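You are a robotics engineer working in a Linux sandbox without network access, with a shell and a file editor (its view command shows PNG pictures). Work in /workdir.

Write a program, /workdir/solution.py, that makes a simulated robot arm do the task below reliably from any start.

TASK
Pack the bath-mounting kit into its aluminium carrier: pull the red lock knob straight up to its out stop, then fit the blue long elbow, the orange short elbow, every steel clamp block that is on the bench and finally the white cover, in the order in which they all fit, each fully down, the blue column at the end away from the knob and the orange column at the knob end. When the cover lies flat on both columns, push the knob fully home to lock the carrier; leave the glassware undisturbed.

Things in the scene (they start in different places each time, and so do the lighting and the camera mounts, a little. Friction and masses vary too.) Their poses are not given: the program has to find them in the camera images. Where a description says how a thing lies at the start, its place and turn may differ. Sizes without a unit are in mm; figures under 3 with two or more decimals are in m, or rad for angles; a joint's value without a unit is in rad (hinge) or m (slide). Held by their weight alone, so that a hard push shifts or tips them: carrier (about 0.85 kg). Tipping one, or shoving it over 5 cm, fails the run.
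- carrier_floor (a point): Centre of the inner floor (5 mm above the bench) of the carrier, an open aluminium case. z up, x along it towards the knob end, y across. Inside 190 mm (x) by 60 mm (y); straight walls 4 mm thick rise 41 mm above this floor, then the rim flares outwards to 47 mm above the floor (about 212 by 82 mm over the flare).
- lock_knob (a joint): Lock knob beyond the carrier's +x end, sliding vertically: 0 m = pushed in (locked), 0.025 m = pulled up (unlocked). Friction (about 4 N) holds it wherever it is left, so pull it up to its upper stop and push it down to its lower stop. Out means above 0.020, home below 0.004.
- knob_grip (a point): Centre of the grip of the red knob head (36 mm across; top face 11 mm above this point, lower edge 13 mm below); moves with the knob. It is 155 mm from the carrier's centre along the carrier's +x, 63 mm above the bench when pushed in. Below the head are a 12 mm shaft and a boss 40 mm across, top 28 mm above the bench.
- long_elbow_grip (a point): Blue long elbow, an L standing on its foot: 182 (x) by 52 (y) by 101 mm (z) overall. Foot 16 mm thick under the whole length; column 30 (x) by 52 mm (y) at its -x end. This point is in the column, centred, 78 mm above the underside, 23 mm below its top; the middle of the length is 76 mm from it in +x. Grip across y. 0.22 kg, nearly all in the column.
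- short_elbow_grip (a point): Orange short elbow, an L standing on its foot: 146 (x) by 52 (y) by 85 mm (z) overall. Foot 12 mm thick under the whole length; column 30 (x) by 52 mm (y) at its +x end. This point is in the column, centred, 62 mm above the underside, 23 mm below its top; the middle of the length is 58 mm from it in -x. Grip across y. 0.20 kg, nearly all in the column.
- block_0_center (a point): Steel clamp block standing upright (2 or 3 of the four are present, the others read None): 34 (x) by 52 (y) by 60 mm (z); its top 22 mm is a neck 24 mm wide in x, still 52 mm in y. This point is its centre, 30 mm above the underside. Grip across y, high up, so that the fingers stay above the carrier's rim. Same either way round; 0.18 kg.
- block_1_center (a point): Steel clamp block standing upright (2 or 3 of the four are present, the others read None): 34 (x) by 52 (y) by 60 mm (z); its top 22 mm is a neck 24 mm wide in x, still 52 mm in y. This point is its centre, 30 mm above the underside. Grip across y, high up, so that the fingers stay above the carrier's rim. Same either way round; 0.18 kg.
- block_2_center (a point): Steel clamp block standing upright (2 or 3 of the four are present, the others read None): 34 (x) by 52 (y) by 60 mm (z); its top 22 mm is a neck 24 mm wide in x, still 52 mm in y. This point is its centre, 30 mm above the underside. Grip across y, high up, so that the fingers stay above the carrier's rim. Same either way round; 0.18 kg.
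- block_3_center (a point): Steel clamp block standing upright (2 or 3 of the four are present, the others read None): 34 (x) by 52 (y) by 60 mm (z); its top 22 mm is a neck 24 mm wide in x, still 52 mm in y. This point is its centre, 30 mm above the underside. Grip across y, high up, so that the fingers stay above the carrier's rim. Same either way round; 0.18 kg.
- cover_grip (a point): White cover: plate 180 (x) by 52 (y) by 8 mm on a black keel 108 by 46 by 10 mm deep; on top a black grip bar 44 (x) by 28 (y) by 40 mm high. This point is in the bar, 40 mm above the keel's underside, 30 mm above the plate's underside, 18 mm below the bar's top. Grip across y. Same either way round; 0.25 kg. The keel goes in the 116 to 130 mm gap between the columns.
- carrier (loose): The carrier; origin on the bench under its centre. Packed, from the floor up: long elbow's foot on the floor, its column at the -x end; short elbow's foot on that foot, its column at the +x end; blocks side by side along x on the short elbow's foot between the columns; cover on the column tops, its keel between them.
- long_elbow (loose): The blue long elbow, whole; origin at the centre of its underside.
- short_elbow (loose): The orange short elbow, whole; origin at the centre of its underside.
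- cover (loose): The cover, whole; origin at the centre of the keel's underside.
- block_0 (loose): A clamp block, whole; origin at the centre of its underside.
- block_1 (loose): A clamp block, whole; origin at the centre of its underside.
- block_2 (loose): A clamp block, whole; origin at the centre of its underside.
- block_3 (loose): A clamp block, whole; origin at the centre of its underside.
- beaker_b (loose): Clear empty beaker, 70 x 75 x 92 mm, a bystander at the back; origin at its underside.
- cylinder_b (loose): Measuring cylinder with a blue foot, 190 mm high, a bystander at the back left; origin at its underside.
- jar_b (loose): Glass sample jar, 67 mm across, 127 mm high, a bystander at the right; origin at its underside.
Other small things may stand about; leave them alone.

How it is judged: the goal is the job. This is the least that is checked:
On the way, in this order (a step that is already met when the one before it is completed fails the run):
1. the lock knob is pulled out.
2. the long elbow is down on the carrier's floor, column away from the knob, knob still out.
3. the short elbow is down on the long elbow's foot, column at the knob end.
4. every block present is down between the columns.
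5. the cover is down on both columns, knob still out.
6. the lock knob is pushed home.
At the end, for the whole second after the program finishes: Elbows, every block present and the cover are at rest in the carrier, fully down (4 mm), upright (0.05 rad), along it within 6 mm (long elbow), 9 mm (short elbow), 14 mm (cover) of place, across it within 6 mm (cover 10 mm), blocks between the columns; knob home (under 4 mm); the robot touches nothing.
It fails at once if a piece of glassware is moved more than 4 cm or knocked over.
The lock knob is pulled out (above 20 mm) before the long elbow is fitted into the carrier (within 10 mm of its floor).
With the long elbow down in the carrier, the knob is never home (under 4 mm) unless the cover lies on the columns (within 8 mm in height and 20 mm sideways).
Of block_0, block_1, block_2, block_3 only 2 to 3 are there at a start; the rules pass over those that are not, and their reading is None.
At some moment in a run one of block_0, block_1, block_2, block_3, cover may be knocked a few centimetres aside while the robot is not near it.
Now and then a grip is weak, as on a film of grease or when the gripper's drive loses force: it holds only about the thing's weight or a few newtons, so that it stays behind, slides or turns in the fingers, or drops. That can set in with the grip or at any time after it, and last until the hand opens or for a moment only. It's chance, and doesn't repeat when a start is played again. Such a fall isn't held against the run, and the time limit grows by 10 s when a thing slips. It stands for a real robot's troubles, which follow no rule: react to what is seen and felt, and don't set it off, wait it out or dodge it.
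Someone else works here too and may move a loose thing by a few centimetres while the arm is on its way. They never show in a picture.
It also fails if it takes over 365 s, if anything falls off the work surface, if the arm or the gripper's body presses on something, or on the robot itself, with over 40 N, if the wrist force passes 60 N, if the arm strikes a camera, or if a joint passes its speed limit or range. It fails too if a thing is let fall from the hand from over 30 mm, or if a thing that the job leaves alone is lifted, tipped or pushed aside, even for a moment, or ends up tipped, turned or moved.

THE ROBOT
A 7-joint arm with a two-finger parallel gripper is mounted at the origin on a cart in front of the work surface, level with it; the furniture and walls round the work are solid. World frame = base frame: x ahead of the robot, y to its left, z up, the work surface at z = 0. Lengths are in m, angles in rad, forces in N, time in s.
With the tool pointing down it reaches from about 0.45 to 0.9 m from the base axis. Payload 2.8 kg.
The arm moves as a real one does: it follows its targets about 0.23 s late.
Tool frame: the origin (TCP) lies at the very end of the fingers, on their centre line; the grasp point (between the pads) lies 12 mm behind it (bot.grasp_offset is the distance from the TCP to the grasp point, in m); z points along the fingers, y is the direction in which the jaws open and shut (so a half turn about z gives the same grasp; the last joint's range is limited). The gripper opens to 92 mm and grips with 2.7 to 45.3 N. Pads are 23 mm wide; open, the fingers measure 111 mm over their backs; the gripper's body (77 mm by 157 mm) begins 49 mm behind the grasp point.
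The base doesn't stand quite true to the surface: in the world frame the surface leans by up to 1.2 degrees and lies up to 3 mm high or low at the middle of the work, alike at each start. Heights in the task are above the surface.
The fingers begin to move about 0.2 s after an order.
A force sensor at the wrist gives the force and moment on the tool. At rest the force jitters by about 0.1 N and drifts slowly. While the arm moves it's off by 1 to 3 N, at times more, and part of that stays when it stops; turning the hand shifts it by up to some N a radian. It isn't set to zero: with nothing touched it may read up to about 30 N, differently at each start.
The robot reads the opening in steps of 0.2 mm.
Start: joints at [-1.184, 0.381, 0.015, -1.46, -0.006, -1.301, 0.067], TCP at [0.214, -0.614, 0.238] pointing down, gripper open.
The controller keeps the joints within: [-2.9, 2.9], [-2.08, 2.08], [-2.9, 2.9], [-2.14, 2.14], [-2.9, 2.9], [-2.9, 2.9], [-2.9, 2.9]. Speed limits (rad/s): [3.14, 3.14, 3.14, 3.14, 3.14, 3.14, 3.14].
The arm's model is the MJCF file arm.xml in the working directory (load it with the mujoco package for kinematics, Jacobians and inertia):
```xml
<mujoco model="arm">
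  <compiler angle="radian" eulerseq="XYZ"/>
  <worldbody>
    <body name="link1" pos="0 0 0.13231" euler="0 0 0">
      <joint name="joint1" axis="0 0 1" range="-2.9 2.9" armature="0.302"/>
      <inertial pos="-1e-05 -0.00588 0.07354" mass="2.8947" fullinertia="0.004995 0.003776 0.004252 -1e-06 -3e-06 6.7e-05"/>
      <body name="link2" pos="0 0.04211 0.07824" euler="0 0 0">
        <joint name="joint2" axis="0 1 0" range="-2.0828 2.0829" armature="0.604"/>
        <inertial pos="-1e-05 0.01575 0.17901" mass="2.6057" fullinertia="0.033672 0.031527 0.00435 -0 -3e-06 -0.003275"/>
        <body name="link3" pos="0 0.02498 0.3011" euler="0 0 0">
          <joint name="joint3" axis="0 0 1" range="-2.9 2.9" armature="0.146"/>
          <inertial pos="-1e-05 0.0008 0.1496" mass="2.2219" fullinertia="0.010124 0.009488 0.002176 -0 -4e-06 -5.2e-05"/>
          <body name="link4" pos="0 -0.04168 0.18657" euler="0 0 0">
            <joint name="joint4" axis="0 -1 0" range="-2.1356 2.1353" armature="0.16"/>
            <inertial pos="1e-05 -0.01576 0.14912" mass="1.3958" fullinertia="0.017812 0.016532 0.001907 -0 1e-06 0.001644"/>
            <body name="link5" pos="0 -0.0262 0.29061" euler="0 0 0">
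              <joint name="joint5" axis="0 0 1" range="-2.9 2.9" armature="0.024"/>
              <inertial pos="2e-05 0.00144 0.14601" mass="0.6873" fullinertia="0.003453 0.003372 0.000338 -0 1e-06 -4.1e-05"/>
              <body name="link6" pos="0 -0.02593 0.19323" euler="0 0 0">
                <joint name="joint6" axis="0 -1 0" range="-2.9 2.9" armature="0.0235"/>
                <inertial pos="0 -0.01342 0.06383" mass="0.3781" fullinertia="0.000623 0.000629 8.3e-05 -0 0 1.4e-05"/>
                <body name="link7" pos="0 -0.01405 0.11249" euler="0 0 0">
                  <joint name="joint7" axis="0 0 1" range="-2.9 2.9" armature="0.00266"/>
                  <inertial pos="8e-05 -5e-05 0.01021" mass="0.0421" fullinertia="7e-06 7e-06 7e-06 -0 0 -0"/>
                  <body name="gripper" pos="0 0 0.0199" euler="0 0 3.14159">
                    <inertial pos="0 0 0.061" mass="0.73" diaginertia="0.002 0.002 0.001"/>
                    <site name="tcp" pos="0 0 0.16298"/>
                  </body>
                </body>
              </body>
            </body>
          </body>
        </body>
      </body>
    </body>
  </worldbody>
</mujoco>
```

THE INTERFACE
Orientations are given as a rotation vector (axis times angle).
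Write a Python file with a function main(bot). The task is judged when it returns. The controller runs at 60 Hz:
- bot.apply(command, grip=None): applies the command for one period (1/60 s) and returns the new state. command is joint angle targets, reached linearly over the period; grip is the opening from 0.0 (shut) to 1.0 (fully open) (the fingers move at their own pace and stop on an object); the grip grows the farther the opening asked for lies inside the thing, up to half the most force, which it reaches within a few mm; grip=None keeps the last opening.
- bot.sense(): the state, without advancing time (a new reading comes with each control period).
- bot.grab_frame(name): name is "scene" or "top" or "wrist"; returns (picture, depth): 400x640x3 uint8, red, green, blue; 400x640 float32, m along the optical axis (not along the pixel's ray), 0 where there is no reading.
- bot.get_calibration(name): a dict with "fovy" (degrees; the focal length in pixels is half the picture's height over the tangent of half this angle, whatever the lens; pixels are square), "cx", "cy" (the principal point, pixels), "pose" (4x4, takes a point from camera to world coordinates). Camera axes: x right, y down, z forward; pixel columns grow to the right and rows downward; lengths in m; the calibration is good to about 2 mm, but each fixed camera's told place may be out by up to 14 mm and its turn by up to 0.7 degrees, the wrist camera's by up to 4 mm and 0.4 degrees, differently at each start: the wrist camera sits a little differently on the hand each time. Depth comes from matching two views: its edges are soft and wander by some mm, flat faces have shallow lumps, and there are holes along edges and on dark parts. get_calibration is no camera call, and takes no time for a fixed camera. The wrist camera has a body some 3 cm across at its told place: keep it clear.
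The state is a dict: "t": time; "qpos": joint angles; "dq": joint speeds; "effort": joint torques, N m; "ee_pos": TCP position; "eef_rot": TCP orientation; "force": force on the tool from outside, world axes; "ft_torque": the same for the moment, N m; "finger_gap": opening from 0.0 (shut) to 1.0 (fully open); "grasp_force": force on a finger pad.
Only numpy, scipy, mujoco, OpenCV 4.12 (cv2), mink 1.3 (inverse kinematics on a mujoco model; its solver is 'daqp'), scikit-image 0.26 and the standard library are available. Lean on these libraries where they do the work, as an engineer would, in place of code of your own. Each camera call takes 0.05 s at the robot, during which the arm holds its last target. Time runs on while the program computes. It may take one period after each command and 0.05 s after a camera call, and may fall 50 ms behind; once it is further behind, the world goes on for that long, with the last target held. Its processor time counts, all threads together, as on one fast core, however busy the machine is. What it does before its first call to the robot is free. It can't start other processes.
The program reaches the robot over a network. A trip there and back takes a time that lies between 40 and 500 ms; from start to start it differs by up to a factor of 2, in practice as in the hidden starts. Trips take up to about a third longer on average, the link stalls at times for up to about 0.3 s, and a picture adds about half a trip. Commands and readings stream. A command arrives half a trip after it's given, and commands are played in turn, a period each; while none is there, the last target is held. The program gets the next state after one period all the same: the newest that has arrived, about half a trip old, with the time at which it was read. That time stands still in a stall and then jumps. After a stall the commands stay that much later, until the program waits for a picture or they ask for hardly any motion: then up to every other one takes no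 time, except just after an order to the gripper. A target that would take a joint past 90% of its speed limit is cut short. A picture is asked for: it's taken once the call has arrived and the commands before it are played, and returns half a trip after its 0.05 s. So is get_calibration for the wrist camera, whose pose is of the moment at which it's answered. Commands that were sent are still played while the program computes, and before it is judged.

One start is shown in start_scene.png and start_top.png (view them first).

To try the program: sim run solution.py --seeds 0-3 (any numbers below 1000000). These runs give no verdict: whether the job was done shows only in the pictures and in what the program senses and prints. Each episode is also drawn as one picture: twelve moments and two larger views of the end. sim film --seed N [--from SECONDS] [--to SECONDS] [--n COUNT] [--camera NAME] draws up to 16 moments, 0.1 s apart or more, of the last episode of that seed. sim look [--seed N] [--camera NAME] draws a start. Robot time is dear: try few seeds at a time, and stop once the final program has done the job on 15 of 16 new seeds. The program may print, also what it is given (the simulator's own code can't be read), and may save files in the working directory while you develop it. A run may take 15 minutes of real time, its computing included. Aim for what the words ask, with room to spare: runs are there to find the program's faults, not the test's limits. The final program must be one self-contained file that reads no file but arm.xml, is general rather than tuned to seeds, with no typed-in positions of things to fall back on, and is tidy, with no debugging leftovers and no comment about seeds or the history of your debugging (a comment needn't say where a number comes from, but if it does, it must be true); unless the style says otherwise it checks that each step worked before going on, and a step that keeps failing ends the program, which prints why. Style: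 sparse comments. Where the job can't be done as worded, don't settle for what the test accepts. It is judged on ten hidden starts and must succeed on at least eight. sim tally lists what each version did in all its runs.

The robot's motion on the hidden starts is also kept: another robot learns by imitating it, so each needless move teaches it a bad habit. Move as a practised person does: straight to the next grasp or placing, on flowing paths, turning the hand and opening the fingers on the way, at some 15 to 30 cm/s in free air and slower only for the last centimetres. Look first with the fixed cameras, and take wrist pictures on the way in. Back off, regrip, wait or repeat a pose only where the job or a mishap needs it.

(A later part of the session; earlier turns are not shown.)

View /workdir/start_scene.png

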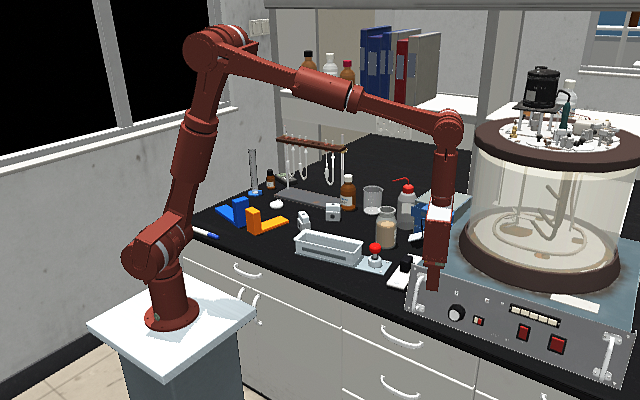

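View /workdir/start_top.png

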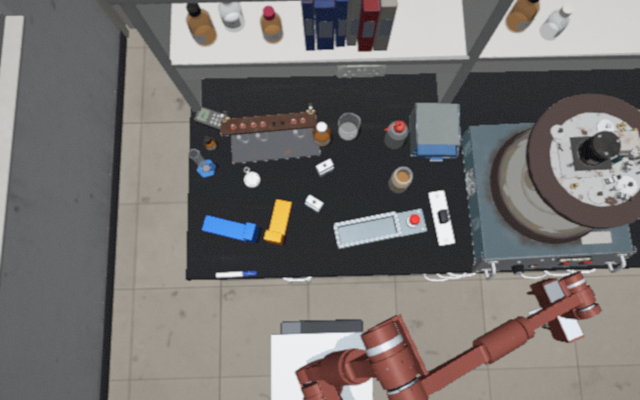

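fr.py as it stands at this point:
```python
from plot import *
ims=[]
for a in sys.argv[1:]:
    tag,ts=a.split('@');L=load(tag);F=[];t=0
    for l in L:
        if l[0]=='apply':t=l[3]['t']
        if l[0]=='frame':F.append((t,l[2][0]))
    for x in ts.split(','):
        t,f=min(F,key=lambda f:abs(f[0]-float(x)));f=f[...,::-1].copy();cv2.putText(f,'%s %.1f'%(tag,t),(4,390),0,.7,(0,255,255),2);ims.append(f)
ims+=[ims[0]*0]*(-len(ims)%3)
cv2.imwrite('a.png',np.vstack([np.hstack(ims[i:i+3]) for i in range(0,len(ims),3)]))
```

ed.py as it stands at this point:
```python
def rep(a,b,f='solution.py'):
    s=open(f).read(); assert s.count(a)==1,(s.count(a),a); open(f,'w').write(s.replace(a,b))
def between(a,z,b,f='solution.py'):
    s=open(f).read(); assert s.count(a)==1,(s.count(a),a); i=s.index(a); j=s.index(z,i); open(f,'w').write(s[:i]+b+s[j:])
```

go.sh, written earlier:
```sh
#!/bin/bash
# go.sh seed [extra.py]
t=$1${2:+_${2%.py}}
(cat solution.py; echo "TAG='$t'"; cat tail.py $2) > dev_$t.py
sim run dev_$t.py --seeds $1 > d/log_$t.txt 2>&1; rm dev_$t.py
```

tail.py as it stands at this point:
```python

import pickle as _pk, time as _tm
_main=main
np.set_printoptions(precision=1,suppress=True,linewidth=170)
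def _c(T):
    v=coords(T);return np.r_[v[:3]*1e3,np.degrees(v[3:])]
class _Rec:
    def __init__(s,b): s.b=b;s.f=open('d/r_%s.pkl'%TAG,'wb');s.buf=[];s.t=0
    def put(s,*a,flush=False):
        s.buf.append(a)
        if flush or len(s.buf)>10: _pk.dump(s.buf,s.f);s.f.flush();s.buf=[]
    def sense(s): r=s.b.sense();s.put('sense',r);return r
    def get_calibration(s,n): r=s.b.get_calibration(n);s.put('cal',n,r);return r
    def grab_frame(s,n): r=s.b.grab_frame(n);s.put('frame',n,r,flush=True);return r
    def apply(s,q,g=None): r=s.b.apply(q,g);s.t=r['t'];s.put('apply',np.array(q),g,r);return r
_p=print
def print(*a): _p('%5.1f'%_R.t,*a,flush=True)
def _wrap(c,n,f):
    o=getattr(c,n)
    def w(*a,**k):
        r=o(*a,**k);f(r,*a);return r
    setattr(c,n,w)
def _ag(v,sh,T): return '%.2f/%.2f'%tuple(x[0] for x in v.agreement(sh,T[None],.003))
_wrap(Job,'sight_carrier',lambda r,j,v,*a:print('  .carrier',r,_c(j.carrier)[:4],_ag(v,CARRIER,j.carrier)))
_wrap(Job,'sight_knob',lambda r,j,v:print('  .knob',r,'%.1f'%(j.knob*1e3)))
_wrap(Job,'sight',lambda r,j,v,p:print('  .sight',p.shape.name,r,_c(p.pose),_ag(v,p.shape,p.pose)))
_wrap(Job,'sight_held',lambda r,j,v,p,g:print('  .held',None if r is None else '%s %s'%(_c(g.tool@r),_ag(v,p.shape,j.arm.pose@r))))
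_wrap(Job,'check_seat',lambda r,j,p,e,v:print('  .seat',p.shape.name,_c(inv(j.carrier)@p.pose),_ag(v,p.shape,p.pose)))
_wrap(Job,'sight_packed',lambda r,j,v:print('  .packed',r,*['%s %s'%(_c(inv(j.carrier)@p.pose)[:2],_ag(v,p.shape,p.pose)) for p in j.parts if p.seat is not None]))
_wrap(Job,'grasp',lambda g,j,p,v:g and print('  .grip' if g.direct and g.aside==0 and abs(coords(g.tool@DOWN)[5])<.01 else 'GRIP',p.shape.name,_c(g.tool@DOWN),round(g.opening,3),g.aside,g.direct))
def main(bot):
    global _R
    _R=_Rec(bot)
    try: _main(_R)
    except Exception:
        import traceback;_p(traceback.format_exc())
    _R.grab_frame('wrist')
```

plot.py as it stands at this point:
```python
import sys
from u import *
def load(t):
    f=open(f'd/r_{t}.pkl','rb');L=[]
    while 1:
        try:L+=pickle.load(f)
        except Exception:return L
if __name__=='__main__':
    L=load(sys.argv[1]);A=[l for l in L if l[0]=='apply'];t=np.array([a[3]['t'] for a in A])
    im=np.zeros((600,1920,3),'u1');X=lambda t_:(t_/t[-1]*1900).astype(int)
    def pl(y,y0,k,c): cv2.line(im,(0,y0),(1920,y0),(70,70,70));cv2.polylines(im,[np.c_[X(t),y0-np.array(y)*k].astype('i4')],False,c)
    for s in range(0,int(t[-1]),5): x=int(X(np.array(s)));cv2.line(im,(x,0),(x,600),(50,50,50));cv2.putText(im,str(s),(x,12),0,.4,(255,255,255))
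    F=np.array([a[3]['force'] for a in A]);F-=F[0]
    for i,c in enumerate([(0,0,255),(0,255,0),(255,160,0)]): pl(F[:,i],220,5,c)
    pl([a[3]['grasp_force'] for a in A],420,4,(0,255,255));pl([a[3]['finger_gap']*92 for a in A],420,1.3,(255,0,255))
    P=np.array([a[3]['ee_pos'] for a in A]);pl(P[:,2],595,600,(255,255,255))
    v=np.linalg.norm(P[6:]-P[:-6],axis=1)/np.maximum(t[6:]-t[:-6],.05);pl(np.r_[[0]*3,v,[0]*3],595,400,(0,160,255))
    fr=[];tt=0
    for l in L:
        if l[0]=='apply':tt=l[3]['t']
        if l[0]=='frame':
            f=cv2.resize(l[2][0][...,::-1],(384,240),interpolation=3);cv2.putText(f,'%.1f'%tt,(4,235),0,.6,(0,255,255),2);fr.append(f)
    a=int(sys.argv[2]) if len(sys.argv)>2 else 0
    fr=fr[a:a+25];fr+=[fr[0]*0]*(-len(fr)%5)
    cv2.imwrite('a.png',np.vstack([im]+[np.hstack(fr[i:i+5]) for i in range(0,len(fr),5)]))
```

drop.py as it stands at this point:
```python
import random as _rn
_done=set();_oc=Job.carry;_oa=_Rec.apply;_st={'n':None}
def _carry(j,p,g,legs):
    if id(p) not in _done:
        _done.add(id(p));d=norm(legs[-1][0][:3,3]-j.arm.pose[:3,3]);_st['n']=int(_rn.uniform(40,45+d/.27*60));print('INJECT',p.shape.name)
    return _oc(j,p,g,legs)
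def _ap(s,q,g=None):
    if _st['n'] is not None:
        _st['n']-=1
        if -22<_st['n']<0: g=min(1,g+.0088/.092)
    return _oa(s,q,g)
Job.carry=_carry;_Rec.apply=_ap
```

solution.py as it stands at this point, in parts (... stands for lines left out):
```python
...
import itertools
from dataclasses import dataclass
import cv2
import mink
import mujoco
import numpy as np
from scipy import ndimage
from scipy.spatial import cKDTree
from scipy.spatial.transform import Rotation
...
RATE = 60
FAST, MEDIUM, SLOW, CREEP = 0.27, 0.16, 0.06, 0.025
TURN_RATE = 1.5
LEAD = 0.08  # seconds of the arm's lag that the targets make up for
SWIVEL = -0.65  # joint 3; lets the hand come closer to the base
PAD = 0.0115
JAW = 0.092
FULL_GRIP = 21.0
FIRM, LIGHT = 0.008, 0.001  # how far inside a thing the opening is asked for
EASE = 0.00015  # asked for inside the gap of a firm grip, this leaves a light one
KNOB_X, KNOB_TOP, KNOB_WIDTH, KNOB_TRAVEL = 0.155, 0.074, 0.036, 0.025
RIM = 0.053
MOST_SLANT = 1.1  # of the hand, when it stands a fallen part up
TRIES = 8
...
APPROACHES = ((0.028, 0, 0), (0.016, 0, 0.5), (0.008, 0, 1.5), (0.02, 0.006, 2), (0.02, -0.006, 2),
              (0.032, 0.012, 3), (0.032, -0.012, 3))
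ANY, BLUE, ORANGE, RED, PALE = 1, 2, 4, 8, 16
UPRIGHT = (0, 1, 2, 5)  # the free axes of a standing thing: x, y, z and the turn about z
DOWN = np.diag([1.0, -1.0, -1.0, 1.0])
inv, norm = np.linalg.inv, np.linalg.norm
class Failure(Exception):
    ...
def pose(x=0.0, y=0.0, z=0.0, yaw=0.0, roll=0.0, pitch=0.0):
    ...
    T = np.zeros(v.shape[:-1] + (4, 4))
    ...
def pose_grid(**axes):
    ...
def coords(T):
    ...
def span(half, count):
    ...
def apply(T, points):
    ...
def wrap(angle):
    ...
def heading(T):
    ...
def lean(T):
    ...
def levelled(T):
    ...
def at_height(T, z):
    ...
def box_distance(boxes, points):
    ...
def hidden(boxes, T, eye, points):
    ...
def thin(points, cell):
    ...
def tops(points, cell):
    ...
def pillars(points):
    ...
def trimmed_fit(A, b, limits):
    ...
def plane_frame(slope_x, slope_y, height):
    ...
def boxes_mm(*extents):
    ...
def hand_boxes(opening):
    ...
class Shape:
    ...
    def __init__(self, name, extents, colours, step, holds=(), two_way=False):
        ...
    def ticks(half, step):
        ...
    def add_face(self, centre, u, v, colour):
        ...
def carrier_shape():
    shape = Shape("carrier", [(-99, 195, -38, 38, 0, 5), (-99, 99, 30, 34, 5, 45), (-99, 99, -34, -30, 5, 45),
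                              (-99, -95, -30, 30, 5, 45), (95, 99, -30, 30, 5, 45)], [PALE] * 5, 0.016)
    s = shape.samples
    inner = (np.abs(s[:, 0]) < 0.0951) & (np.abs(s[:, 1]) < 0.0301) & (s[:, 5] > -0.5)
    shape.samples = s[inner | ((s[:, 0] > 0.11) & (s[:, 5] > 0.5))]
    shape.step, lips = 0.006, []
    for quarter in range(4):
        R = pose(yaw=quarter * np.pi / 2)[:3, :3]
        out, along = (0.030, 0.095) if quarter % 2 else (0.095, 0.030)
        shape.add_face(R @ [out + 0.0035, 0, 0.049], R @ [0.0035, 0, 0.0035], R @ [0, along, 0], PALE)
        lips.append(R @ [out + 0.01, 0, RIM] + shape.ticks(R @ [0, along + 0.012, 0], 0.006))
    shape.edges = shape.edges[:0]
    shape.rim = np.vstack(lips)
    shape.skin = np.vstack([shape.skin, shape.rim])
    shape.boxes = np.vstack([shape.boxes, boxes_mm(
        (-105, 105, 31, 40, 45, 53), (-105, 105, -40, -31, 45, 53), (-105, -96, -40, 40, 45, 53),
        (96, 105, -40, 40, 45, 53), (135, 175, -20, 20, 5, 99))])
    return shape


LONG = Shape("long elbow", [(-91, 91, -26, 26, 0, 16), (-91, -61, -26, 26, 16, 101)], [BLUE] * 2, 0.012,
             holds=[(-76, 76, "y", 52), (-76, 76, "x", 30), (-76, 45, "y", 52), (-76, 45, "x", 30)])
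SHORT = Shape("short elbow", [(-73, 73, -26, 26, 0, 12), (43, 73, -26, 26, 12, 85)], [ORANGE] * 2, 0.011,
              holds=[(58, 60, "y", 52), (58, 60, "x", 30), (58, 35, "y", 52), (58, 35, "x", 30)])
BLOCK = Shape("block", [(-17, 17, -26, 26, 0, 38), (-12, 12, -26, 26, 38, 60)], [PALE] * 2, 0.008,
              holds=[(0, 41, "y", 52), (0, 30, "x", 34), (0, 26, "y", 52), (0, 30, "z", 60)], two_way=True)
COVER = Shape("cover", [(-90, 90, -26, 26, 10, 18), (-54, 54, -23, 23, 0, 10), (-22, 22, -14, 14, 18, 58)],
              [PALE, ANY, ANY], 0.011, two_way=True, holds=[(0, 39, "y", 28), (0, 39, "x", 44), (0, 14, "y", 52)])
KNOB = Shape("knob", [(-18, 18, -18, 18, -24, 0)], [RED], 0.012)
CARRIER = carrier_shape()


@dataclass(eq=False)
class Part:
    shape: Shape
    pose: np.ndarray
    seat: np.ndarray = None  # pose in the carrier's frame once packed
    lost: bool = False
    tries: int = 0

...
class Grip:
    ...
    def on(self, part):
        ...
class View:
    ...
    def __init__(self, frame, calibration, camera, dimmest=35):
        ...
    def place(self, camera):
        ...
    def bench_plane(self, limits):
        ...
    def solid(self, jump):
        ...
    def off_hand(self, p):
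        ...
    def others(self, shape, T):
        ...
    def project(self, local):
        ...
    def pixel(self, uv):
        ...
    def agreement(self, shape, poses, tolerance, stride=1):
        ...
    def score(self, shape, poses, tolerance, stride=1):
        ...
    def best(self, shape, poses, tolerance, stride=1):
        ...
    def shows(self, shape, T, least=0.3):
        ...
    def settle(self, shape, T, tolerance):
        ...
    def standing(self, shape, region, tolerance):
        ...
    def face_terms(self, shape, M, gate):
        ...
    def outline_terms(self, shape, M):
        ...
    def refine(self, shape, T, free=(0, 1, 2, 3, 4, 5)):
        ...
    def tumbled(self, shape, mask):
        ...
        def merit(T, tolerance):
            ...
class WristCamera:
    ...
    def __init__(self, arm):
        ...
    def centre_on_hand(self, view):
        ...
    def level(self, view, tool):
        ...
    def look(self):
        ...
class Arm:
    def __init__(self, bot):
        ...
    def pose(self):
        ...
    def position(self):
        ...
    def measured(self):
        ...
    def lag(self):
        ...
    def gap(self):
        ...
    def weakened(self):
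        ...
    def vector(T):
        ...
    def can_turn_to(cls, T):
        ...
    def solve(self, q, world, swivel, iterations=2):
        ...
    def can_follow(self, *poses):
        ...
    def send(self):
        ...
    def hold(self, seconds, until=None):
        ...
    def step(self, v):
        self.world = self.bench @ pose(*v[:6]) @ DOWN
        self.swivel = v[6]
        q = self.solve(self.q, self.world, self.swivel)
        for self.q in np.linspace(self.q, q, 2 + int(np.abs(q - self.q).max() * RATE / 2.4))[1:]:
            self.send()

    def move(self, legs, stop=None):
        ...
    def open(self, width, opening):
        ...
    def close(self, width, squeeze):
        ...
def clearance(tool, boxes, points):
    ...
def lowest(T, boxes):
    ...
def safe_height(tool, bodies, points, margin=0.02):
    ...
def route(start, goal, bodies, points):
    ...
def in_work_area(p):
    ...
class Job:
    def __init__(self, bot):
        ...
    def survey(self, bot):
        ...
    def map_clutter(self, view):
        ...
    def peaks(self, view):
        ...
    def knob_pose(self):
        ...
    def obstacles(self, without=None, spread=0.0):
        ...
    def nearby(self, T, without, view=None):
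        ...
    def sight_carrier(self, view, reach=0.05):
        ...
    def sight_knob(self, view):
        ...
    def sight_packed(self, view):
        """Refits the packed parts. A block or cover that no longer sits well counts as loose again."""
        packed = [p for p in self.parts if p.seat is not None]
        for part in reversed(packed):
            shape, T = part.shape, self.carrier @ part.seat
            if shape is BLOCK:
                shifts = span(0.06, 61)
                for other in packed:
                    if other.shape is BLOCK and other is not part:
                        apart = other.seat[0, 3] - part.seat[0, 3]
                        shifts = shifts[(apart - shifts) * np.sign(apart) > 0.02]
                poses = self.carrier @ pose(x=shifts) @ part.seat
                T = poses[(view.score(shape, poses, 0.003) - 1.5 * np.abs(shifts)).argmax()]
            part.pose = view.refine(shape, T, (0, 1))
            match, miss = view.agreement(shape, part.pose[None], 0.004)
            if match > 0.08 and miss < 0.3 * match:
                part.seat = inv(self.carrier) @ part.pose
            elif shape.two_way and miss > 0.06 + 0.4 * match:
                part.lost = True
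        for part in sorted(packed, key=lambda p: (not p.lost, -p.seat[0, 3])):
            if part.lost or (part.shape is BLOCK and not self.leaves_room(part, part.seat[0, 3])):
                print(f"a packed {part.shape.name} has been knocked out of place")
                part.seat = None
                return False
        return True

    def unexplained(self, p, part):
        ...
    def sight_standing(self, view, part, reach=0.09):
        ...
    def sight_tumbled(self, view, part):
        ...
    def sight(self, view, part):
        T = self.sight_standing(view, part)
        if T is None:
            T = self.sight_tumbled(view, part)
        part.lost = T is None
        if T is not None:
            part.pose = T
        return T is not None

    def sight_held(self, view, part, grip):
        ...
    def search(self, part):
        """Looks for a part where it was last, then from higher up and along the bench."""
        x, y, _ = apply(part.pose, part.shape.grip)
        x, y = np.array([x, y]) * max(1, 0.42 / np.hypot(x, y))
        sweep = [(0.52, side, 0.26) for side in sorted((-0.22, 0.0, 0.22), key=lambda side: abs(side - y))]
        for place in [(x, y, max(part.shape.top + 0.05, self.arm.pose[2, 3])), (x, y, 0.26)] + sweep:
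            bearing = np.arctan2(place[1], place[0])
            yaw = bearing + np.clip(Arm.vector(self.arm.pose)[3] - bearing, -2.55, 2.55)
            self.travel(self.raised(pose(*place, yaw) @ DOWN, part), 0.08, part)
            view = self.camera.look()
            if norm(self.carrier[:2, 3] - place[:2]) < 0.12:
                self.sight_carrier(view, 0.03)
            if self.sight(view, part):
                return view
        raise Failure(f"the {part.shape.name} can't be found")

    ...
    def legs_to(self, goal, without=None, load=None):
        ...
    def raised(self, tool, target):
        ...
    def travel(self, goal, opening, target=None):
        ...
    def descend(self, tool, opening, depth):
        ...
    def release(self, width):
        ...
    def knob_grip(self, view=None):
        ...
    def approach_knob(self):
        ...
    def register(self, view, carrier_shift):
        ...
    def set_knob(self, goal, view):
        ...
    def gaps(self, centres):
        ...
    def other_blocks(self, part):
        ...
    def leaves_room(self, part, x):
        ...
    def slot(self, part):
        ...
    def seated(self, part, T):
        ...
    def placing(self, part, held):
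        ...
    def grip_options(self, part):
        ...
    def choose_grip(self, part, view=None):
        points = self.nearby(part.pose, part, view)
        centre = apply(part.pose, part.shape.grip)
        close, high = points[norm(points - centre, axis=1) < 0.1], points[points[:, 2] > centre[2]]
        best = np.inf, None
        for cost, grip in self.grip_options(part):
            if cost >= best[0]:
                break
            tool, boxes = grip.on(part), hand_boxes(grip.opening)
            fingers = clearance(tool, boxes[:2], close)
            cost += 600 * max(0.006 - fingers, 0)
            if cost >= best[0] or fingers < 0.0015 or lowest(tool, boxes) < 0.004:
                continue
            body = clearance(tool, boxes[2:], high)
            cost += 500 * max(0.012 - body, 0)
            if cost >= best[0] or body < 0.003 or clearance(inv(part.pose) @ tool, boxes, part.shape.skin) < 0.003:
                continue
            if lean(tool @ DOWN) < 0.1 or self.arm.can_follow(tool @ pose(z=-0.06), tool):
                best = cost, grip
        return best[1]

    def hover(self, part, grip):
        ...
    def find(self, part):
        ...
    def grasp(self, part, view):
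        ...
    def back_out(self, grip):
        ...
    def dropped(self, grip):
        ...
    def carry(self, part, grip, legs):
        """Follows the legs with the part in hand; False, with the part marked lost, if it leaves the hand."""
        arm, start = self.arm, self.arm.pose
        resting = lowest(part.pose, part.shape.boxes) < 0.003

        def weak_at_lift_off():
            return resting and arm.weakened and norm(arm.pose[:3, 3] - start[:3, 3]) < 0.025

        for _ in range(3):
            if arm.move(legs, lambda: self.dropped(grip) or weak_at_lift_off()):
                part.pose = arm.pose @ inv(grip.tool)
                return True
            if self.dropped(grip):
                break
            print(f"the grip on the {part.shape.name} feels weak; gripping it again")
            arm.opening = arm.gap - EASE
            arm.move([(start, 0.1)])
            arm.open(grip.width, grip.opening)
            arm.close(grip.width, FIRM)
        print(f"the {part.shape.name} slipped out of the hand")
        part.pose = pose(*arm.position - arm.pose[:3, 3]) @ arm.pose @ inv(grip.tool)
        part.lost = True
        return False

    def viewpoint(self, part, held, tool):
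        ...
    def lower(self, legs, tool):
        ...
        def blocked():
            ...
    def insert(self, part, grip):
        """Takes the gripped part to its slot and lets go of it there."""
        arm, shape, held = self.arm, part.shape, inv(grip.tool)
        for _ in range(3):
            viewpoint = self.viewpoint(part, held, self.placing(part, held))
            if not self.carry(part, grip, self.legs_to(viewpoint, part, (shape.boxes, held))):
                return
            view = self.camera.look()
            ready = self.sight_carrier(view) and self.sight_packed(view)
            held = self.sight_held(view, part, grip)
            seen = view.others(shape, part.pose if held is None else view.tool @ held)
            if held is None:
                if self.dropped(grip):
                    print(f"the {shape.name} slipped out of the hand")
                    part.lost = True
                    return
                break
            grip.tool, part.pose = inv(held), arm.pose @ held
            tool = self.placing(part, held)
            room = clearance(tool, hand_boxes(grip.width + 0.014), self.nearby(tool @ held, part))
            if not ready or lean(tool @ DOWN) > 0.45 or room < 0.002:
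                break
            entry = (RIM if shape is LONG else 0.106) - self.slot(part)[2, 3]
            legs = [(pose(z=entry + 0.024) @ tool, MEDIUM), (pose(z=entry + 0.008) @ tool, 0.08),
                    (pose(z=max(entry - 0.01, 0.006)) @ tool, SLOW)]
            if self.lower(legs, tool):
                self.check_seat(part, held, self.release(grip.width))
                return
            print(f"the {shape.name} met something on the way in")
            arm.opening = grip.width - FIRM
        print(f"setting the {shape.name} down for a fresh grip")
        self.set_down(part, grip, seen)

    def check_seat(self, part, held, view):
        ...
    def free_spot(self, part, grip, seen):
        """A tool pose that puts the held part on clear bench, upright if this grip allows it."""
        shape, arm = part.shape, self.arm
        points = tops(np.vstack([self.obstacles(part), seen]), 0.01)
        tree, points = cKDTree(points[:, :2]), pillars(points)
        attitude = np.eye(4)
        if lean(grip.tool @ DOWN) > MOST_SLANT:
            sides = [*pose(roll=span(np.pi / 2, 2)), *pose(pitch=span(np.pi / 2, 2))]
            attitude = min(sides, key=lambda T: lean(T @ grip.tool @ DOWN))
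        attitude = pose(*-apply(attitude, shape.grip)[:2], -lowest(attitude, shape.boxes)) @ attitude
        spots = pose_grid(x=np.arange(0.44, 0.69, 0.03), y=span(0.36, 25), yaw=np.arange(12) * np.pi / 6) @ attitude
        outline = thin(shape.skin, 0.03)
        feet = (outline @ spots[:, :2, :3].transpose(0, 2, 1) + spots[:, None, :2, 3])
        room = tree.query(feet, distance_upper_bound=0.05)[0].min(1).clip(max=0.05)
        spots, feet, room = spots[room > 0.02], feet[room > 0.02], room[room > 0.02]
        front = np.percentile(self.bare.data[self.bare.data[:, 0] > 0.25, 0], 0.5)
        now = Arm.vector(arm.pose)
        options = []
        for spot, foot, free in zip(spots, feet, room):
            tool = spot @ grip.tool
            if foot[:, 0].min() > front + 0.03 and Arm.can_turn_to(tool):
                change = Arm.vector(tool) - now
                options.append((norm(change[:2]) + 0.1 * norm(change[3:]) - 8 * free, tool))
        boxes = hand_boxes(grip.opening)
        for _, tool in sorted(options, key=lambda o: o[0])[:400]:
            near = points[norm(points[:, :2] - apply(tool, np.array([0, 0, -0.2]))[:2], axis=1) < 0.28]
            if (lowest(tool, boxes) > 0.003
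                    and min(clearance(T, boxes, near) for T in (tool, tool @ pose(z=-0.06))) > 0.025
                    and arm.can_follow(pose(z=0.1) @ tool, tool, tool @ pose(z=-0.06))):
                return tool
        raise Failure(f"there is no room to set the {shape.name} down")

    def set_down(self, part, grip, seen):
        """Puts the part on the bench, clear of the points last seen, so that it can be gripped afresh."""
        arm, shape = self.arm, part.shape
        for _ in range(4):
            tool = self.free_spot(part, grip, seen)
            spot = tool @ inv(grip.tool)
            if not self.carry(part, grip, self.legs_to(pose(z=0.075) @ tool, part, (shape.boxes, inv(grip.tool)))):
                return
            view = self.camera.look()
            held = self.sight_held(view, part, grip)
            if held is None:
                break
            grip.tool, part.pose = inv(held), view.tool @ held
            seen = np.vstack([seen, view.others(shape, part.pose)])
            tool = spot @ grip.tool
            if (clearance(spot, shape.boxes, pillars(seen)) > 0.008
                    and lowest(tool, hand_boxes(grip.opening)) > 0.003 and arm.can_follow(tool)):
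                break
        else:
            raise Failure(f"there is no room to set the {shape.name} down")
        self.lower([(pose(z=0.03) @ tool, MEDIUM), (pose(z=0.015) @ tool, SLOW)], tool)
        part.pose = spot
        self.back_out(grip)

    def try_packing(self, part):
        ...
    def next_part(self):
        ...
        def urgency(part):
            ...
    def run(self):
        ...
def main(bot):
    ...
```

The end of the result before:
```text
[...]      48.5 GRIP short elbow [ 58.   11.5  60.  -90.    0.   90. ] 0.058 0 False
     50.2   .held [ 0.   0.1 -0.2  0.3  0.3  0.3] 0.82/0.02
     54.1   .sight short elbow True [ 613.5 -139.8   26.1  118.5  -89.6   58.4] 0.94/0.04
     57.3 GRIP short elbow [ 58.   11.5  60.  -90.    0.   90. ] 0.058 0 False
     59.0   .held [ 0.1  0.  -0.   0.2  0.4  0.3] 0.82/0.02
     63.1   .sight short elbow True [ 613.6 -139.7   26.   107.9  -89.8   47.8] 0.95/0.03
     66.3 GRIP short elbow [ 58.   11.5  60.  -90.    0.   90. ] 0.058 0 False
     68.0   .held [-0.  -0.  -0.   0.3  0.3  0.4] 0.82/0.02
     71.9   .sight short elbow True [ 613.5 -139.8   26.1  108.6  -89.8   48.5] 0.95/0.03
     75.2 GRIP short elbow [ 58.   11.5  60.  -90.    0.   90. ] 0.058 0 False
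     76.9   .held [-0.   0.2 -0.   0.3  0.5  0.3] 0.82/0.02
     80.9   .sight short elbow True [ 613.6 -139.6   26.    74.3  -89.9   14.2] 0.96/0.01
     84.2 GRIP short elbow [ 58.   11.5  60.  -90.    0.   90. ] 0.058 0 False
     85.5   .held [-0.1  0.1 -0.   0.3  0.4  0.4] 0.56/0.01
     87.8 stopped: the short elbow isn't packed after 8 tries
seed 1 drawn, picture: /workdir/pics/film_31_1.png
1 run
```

```bash
cd /workdir; wc -l solution.py; grep -o '^ *def [a-z_]*' solution.py | sort | uniq -d; python fr.py 8_drop@16.7,32.2 5_drop@20.3,70.8,73.2 1_drop@45.3; sim film --seed 8 --from 33 --to 33.8 --n 4 --camera scene; python - <<'E'
from plot import *
import solution as S
for l in [l for l in load('8_drop') if l[0]=='apply'][-70::6]: print('%.2f'%l[3]['t'],S.coords(tool(l[3])@S.DOWN).round(3),l[1].round(2),l[3]['force'].round(0))
E
```

View /workdir/a.png

```text
1360 solution.py
    def __init__
picture: /workdir/pics/part_1_8.png
31.97 [ 0.336  0.1    0.113  0.236 -0.001  0.015] [ 1.51  0.89 -1.52 -2.12  0.99 -1.2  -0.71] [ 1.  2. 14.]
32.06 [ 0.337  0.099  0.106  0.233 -0.003  0.014] [ 1.51  0.89 -1.52 -2.12  0.99 -1.19 -0.71] [ 1.  1. 14.]
32.16 [ 0.34   0.098  0.101  0.231 -0.005  0.006] [ 1.51  0.89 -1.52 -2.12  0.99 -1.19 -0.71] [ 0.  1. 14.]
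32.75 [ 0.342  0.098  0.099  0.237 -0.002 -0.006] [ 1.51  0.89 -1.52 -2.12  0.99 -1.2  -0.71] [ 0.  1. 14.]
32.83 [ 0.342  0.098  0.099  0.237 -0.002 -0.006] [ 1.5   0.92 -1.53 -2.12  1.01 -1.21 -0.74] [ 0.  1. 14.]
32.95 [ 0.342  0.098  0.099  0.236 -0.003 -0.006] [ 1.45  1.07 -1.57 -2.12  1.13 -1.32 -0.85] [ 0.  1. 14.]
33.05 [ 0.342  0.098  0.099  0.237 -0.002 -0.006] [ 1.43  1.12 -1.56 -2.12  1.18 -1.33 -0.89] [ 1.  1. 15.]
33.15 [ 0.341  0.1    0.097  0.242  0.003 -0.002] [ 1.45  1.05 -1.5  -2.12  1.15 -1.24 -0.88] [ 1.  2. 15.]
33.25 [0.341 0.099 0.09  0.239 0.    0.005] [ 1.44  1.05 -1.47 -2.12  1.16 -1.22 -0.88] [ 0.  1. 14.]
33.35 [ 0.346  0.1    0.083  0.256 -0.007 -0.006] [ 1.42  1.07 -1.45 -2.12  1.18 -1.21 -0.89] [ 0.  1. 15.]
33.45 [ 0.351  0.105  0.073  0.279 -0.008 -0.012] [ 1.43  1.1  -1.44 -2.12  1.23 -1.21 -0.94] [ 0.  2. 14.]
33.55 [ 0.353  0.109  0.062  0.296 -0.006 -0.013] [ 1.39  1.12 -1.42 -2.12  1.23 -1.22 -0.92] [ 0.  1. 15.]
```

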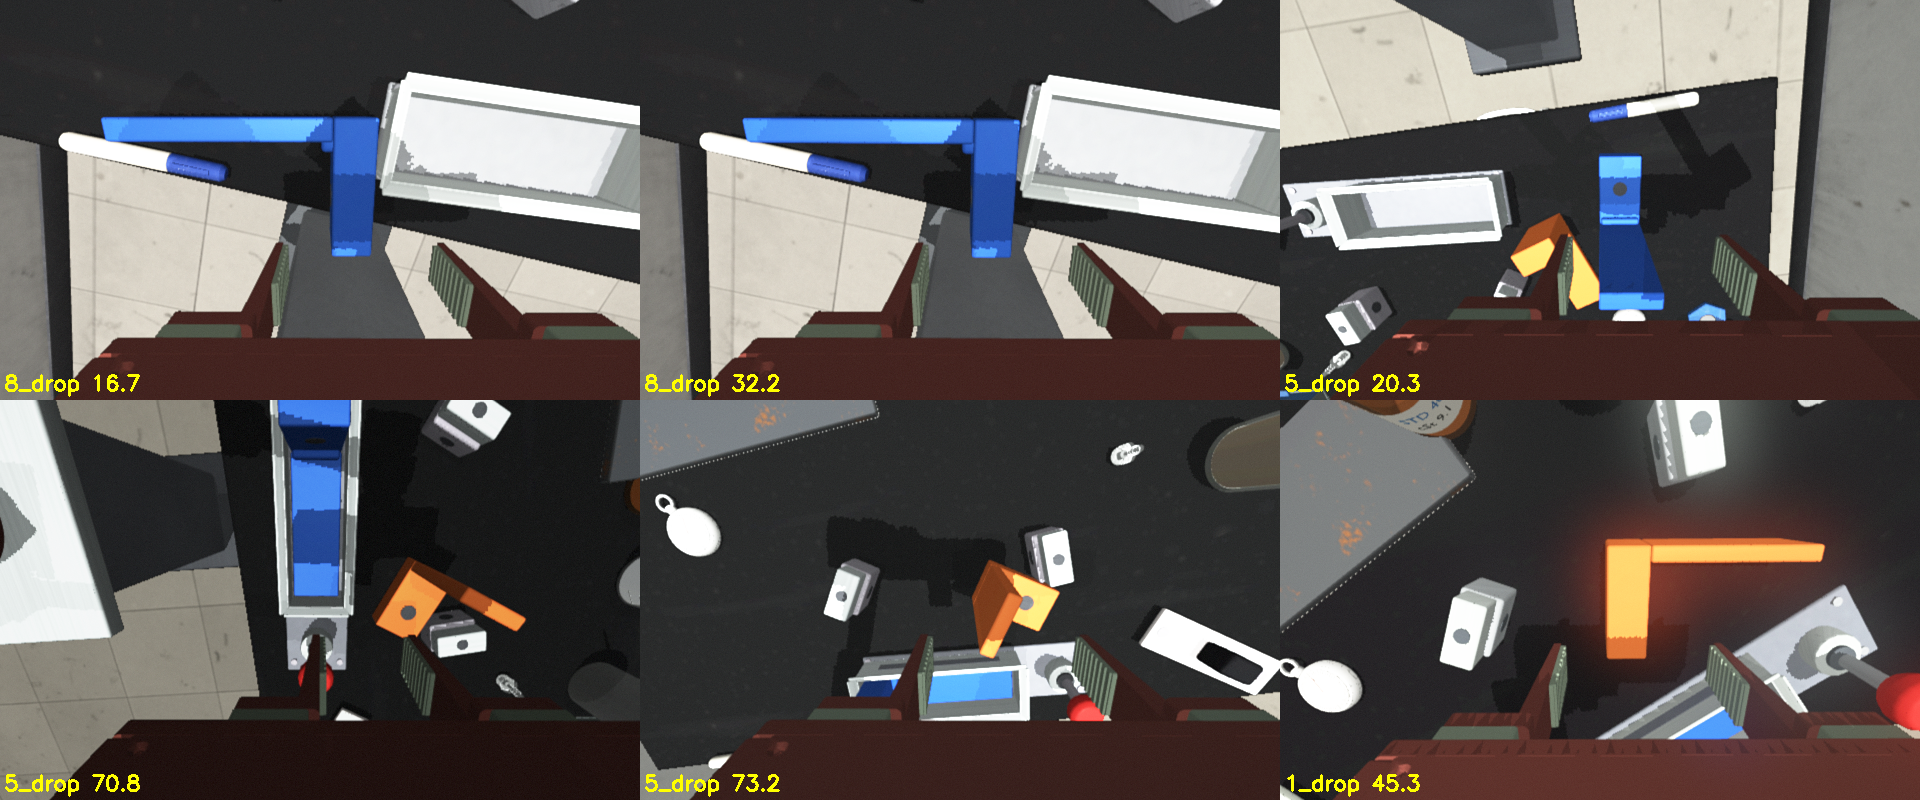

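```bash
cd /workdir; python - <<'E'
from ed import *
rep('(-76, 45, "y", 52), (-76, 45, "x", 30)]','(-76, 45, "y", 52), (-76, 45, "x", 30),\n                    (-35, 8, "z", 16), (65, 8, "y", 52)]')
rep('(58, 35, "y", 52), (58, 35, "x", 30)]','(58, 35, "y", 52), (58, 35, "x", 30),\n                     (20, 6, "z", 12), (-50, 6, "y", 52)]')
rep('''        for self.q in np.linspace(self.q, q, 2 + int(np.abs(q - self.q).max() * RATE / 2.4))[1:]:''','''        folded = q[2] < SWIVEL - 0.25  # close to the base the joints swing far, and lag unequally
        periods = 1 + int(np.abs(q - self.q).max() * RATE / (0.5 if folded else 2.4))
        for self.q in np.linspace(self.q, q, periods + 1)[1:]:''')
rep("if lean(tool @ DOWN) < 0.1 or self.arm.can_follow(","easy = lean(tool @ DOWN) < 0.1 and norm(tool[:2, 3]) > 0.41\n            if easy or self.arm.can_follow(")
rep('''        T = self.sight_standing(view, part)
        if T is None:
''','''        T = self.sight_standing(view, part)
        if T is None and not part.lost:
            T = view.refine(part.shape, part.pose)
            T = T if view.shows(part.shape, T, 0.4) else None
        if T is None:
''')
rep('''        for place in [(x, y, max(part.shape.top + 0.05, self.arm.pose[2, 3])), (x, y, 0.26)] + sweep:''',
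'''        tallest = part.shape.top if part.left_behind else norm(np.ptp(part.shape.skin, axis=0))
        for place in [(x, y, max(tallest + 0.05, self.arm.pose[2, 3])), (x, y, 0.3)] + sweep:''')
rep("    tries: int = 0\n","    left_behind: bool = False  # lost right at lift-off, so it can't have fallen far\n    tries: int = 0\n")
rep('''        part.lost = True
        return False

    def viewpoint''','''        part.lost, part.left_behind = True, norm(arm.position - start[:3, 3]) < 0.07
        return False

    def viewpoint''')
rep("        part.lost = T is None\n","        part.lost, part.left_behind = T is None, False\n")
rep("TRIES = 8","TRIES = 10")
rep("        outline = thin(shape.skin, 0.03)\n","""        lying = lean(attitude) > 1
        runway = shape.grip + np.outer([0.05, 0.08, 0.11], [0, 0, 1])  # where the hand comes from to stand it up
        outline = np.vstack([thin(shape.skin, 0.03), runway])
""")
rep("                options.append((norm(change[:2]) + 0.1 * norm(change[3:]) - 8 * free, tool))\n","""                cost = norm(change[:2]) + 0.1 * norm(change[3:]) - 8 * free + abs(tool[0, 3] - 0.53)
                wrist = tool[:2, 3] + 0.21 * spot[:2, 2]
                options.append((cost + 5 * lying * abs(norm(wrist) - 0.6), spot, tool))
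""")
between("        for _, tool in sorted(options, key=lambda o: o[0])[:400]","        raise Failure(f\"there is no room to set",'''        for _, spot, tool in sorted(options, key=lambda o: o[0])[:400]:
            near = points[norm(points[:, :2] - apply(tool, np.array([0, 0, -0.2]))[:2], axis=1) < 0.28]
            if (lowest(tool, boxes) > 0.003
                    and min(clearance(T, boxes, near) for T in (tool, tool @ pose(z=-0.06))) > 0.025
                    and arm.can_follow(pose(z=0.1) @ tool, tool, tool @ pose(z=-0.06))):
                held_at, part.pose = part.pose, spot
                regrip, part.pose = self.choose_grip(part), held_at
                if regrip and (lean(regrip.tool @ DOWN) < MOST_SLANT if lying else regrip.direct):
                    return tool
''')
rep('''            if held is None:
                if self.dropped(grip):''','''            if held is None:
                if arm.hold(0.5, lambda: self.dropped(grip)):''')
rep("r=s.b.grab_frame(n);s.put('frame',n,r,flush=True);return r","""
        r=s.b.grab_frame(n);s.put('frame',n,r,flush=True)
        if s.f.tell()>5e7: s.f=open(s.f.name+'+','wb')
        return r""",'tail.py')
between("def load","if __name__",'''def load(t):
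    import glob;L=[]
    for n in sorted(glob.glob(f'd/r_{t}.pkl*')):
        f=open(n,'rb')
        while 1:
            try:L+=pickle.load(f)
            except Exception:break
    return L
''','plot.py')
rep("(cat solution","rm -f d/r_$t.pkl*\n(cat solution",'go.sh')
rep("if id(p) not in _done:","if id(p) not in _done and (int(TAG.split('_')[0])%2 or p.shape.two_way):",'drop.py')
rep("uniform(40,45+","uniform(50,55+",'drop.py')
E
for s in 12 13 14 1; do ./go.sh $s drop.py & done; wait; cat d/log_{12,13,14,1}_drop.txt | grep -v '\.packed\|\.knob\|\.grip\|\.carrier True\|held \['; df -h . | tail -1
```

```text
seed 12: ran (70.92 s, 1.63 s of it while the program computed)
  peaks (forces smoothed over 0.04 s; joint_speed as a share of its limit): {'wrist_N': 10.47, 'joint_speed': 0.57}; upsets: ['block_0 knocked at 15.6 s']
  printed:
      6.7 knob out
      9.6   .sight long elbow True [463.6 296.3  -0.   94.7   0.    0. ] 0.79/0.03
     17.6   .seat long elbow [-1.   0.2  5.4  0.1 -0.   0.1] 0.38/0.01
     17.6 long elbow packed
     20.0   .sight short elbow True [ 561.8 -333.9    0.1   73.7    0.     0. ] 0.82/0.01
     28.7   .seat short elbow [16.7  1.1 21.7  0.  -0.   0.3] 0.46/0.01
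     28.7 short elbow packed
     31.3   .sight block True [695.8 -90.3  -0.1  22.3   0.    0. ] 0.86/0.02
     33.5 INJECT block
     35.5   .held None
     35.9 the block slipped out of the hand
     36.3   .sight block True [490.2 -80.   58.2  65.2 -72.   -4.9] 0.87/0.13
     40.3 GRIP block [  0.    3.   28.2 -90.   -0.   60. ] 0.062 0 False
     48.7   .sight block True [619.3   1.5  -0.1  -1.4   0.    0. ] 0.89/0.00
     56.2   .seat block [-27.2   0.6  33.6 180.   -0.2   0.3] 0.72/0.00
     56.2 block packed
     58.5   .sight block True [616.7 203.7  -0.6  21.2   0.    0. ] 0.75/0.04
     60.9 INJECT block
     63.3   .held None
     63.7 the block slipped out of the hand
     64.2   .sight block True [ 626.7 -171.2   16.5 -161.8   -0.3   88.5] 0.48/0.03
     66.3   .sight block True [ 627.8 -170.1   17.4 -162.4    0.1   89.9] 0.98/0.02
     68.9 GRIP block [  3.   -0.   24.2 180.    0.   60. ] 0.08 0 False
     68.9 stopped: there is no room to set the block down
seed 12 drawn, picture: /workdir/pics/film_34_12.png
1 run
seed 13: ran (20.0 s, 0.6 s of it while the program computed)
  peaks (forces smoothed over 0.04 s; joint_speed as a share of its limit): {'wrist_N': 5.88, 'joint_speed': 0.74}; upsets: ['long_elbow was moved 32 mm at 8.1 s']
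  printed:
      6.6 knob out
      9.0   .sight long elbow True [436.6 100.3  -0.3 138.    0.    0. ] 0.82/0.05
     11.4 INJECT long elbow
     13.5 the long elbow slipped out of the hand
     14.9   .sight long elbow True [514.6  33.3  90.9 -77.8   0.  -90.1] 0.88/0.04
     18.2 GRIP long elbow [ 56.9   0.   -0.1 180.    0.  -45. ] 0.08 0 False
     18.2 stopped: there is no room to set the long elbow down
seed 13 drawn, picture: /workdir/pics/film_36_13.png
1 run
seed 14: ran (165.37 s, 4.61 s of it while the program computed)
  peaks (forces smoothed over 0.04 s; joint_speed as a share of its limit): {'wrist_N': 7.54, 'joint_speed': 0.64}; upsets: ['cover knocked at 49.1 s']
  printed:
      6.8 knob out
     10.3   .sight long elbow True [563.  274.7  -0.2 -76.9   0.    0. ] 0.99/0.00
     18.1   .seat long elbow [-0.3  1.9  4.9  0.4  0.  -0. ] 0.90/0.00
     18.1 long elbow packed
     20.7   .sight short elbow True [ 515.5 -410.7   -0.  -175.2    0.     0. ] 0.98/0.02
     22.9 GRIP short elbow [ 58.    0.   48.5 180.    0.    0. ] 0.072 -0.006 True
     28.8   .seat short elbow [18.3  0.7 21.1  0.1  0.2  0. ] 0.99/0.01
     28.8 short elbow packed
     30.9   .sight block True [607.4 -94.5  -0.5  61.7   0.    0. ] 0.89/0.00
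     33.0 INJECT block
     34.8   .held None
     35.2 the block slipped out of the hand
     35.7   .sight block True [510.8 -90.2  71.4 101.4  76.9 175.4] 0.85/0.05
     39.7 the fingers missed the block
     41.8   .sight block True [514.8 -91.   71.1 100.6  76.8 176.2] 0.86/0.02
     45.4 the fingers missed the block
     47.5   .sight block True [516.4 -91.3  70.8  97.8  76.6 178.1] 0.78/0.12
    /workdir/dev_14_drop.py:1411: UserWarning: Gimbal lock detected. Setting third angle to zero since it is not possible to uniquely determine all angles.
     49.8 GRIP block [  0.    7.5  30.  180.   90.    0. ] 0.088 0 False
     57.5   .sight block True [ 591.3 -130.6   25.5  107.    89.7   74. ] 0.94/0.03
     60.1 GRIP block [  0.    6.5  33.8 -90.    0.  -60. ] 0.066 0.012 False
     68.6   .sight block True [649.7  62.1  -0.5   1.2   0.    0. ] 0.86/0.02
     71.0 GRIP block [  3.    0.   29.9  -0.    0.  -15. ] 0.08 0 True
     76.8   .seat block [-38.2   2.7  33.5   1.    0.3   1. ] 0.77/0.06
     76.8 block packed
     79.1   .sight block True [524.1  51.   -0.4  31.6   0.    0. ] 0.89/0.00
     81.4 INJECT block
     83.6   .held None
     84.1 the block slipped out of the hand
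     84.5   .sight block True [ 407.6 -147.5   17.    23.5    0.5  -89.9] 0.90/0.09
     87.1   .sight block True [ 408.4 -148.2   17.    23.4   -0.1  -90. ] 0.99/0.01
     90.4 GRIP block [-11.5   0.   30.  -90.  -90.    0. ] 0.088 0 False
     98.1   .sight block True [670.1 -24.9  16.7  60.2  -0.2 -90.2] 0.99/0.01
    102.1 GRIP block [-2.5  0.  23.5 -0.   0.  45. ] 0.08 0 False
    109.7   .sight block True [621.4 -30.5   0.   90.1   0.    0. ] 0.88/0.02
    116.7   .seat block [ -0.8  -0.6  33.2 179.9   0.1  -0.5] 0.64/0.03
    116.7 block packed
    119.3   .sight block True [ 606.2 -316.2   -0.1  168.1    0.     0. ] 0.88/0.02
    121.6 GRIP block [ -3.    0.   29.9 180.    0.  -15. ] 0.08 0 True
    121.6 INJECT block
    124.2   .held None
    124.5 the block slipped out of the hand
    125.5   .sight block True [ 664.5   -8.8   60.3  165.9    0.  -179.2] 0.52/0.12
    128.0   .sight block True [665.9  -8.2  -0.6 163.3   0.    0. ] 0.86/0.03
    132.5 GRIP block [ -3.    0.   29.9 180.    0.  -15. ] 0.08 0 True
    138.2 the block isn't down in its place
    138.2   .seat block [  37.1    2.5   32.7 -176.9   -0.4   -2.4] 0.64/0.16
    139.7   .sight block True [ 497.5 -162.5   32.9   96.5   -0.8    0.9] 0.54/0.04
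    139.7 block packed
    142.5   .sight cover True [396.4 268.   -0.4 100.5   0.    0. ] 0.78/0.07
    144.9 INJECT cover
    147.2 the cover slipped out of the hand
    148.4   .sight cover True [440.5  72.6   0.1 -74.3   0.    0. ] 0.70/0.07
    150.5   .sight cover True [439.5  70.6  -0.5 105.7   0.    0. ] 0.84/0.08
    157.2   .seat cover [  -0.4    0.6   95.9 -179.8   -0.2    0.2] 0.59/0.03
    157.2 cover packed
    163.7 knob home: the kit is packed and locked
seed 14 drawn, picture: /workdir/pics/film_35_14.png
1 run
seed 1: ran (119.45 s, 2.39 s of it while the program computed)
  peaks (forces smoothed over 0.04 s; joint_speed as a share of its limit): {'wrist_N': 12.94, 'joint_speed': 0.6}; upsets: ['block_1 knocked at 41.3 s']
  printed:
      7.2 knob out
      9.9   .sight long elbow True [473.  185.7  -0.2 -19.7   0.    0. ] 0.99/0.01
     12.1 INJECT long elbow
     16.1 the long elbow met something on the way in
     20.2   .seat long elbow [-0.4  0.5  4.8 -0.4 -0.  -0. ] 0.95/0.00
     20.2 long elbow packed
     22.3   .sight short elbow True [ 573.9 -253.9   -0.2   73.3    0.     0. ] 0.97/0.03
     24.5 INJECT short elbow
     26.6 the short elbow slipped out of the hand
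     27.8   .sight short elbow True [ 572.9 -201.3   22.9  114.8  -62.5   -0.4] 0.95/0.04
     29.8   .sight short elbow True [ 572.4 -202.4   22.7  114.6  -63.1   -0.7] 0.96/0.02
     32.1 GRIP short elbow [ 58.   -6.5  63.8 -90.   -0.   60. ] 0.058 0 False
     40.8   .sight short elbow True [ 521.   178.5   -0.5 -150.1    0.     0. ] 0.97/0.03
     48.9   .seat short elbow [17.6  0.4 20.9  0.3  0.3 -0.1] 0.99/0.01
     48.9 short elbow packed
     51.1   .sight block True [648.1 -99.2  -0.3  74.9   0.    0. ] 0.83/0.02
     52.5   .sight block True [647.2 -99.4   0.   73.6   0.    0. ] 0.89/0.00
     54.6 INJECT block
     59.9 the block isn't down in its place
     59.9   .seat block [ -28.9    6.4   32.7 -171.8   -8.4   -0.2] 0.41/0.06
     61.0   .sight block True [ 470.5  -12.3   71.5   91.9   76.3 -179.6] 0.93/0.05
     64.9 the fingers missed the block
     66.9   .sight block True [474.7 -13.2  71.1  92.2  76.3 179.6] 0.93/0.01
     70.5 the fingers missed the block
     72.5   .sight block True [478.9 -14.3  71.2  91.   76.2 179.6] 0.90/0.04
     76.9 the fingers missed the block
     79.6   .sight block True [473.4 -13.7  71.   93.3  76.4 178.6] 0.93/0.02
     83.4 the fingers missed the block
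     85.5   .sight block True [477.1 -14.9  71.3  91.3  75.8 179.9] 0.87/0.08
     90.0 the fingers missed the block
     92.9   .sight block True [479.8 -14.1  74.   93.7  75.2 178.4] 0.73/0.18
     97.3 the fingers missed the block
     99.9   .sight block True [471.8 -14.6  71.2  94.   76.  177.9] 0.90/0.07
    103.6 the fingers missed the block
    105.7   .sight block True [ 475.8  -15.6   71.1   91.2   76.2 -180. ] 0.88/0.09
    110.1 the fingers missed the block
    113.0   .sight block True [470.2 -15.   71.2  94.3  76.3 178. ] 0.93/0.04
    116.8 the fingers missed the block
    117.7 stopped: the block isn't packed after 10 tries
seed 1 drawn, picture: /workdir/pics/film_37_1.png
1 run
/dev/vda        252G  3.4G   78G   5% /
```

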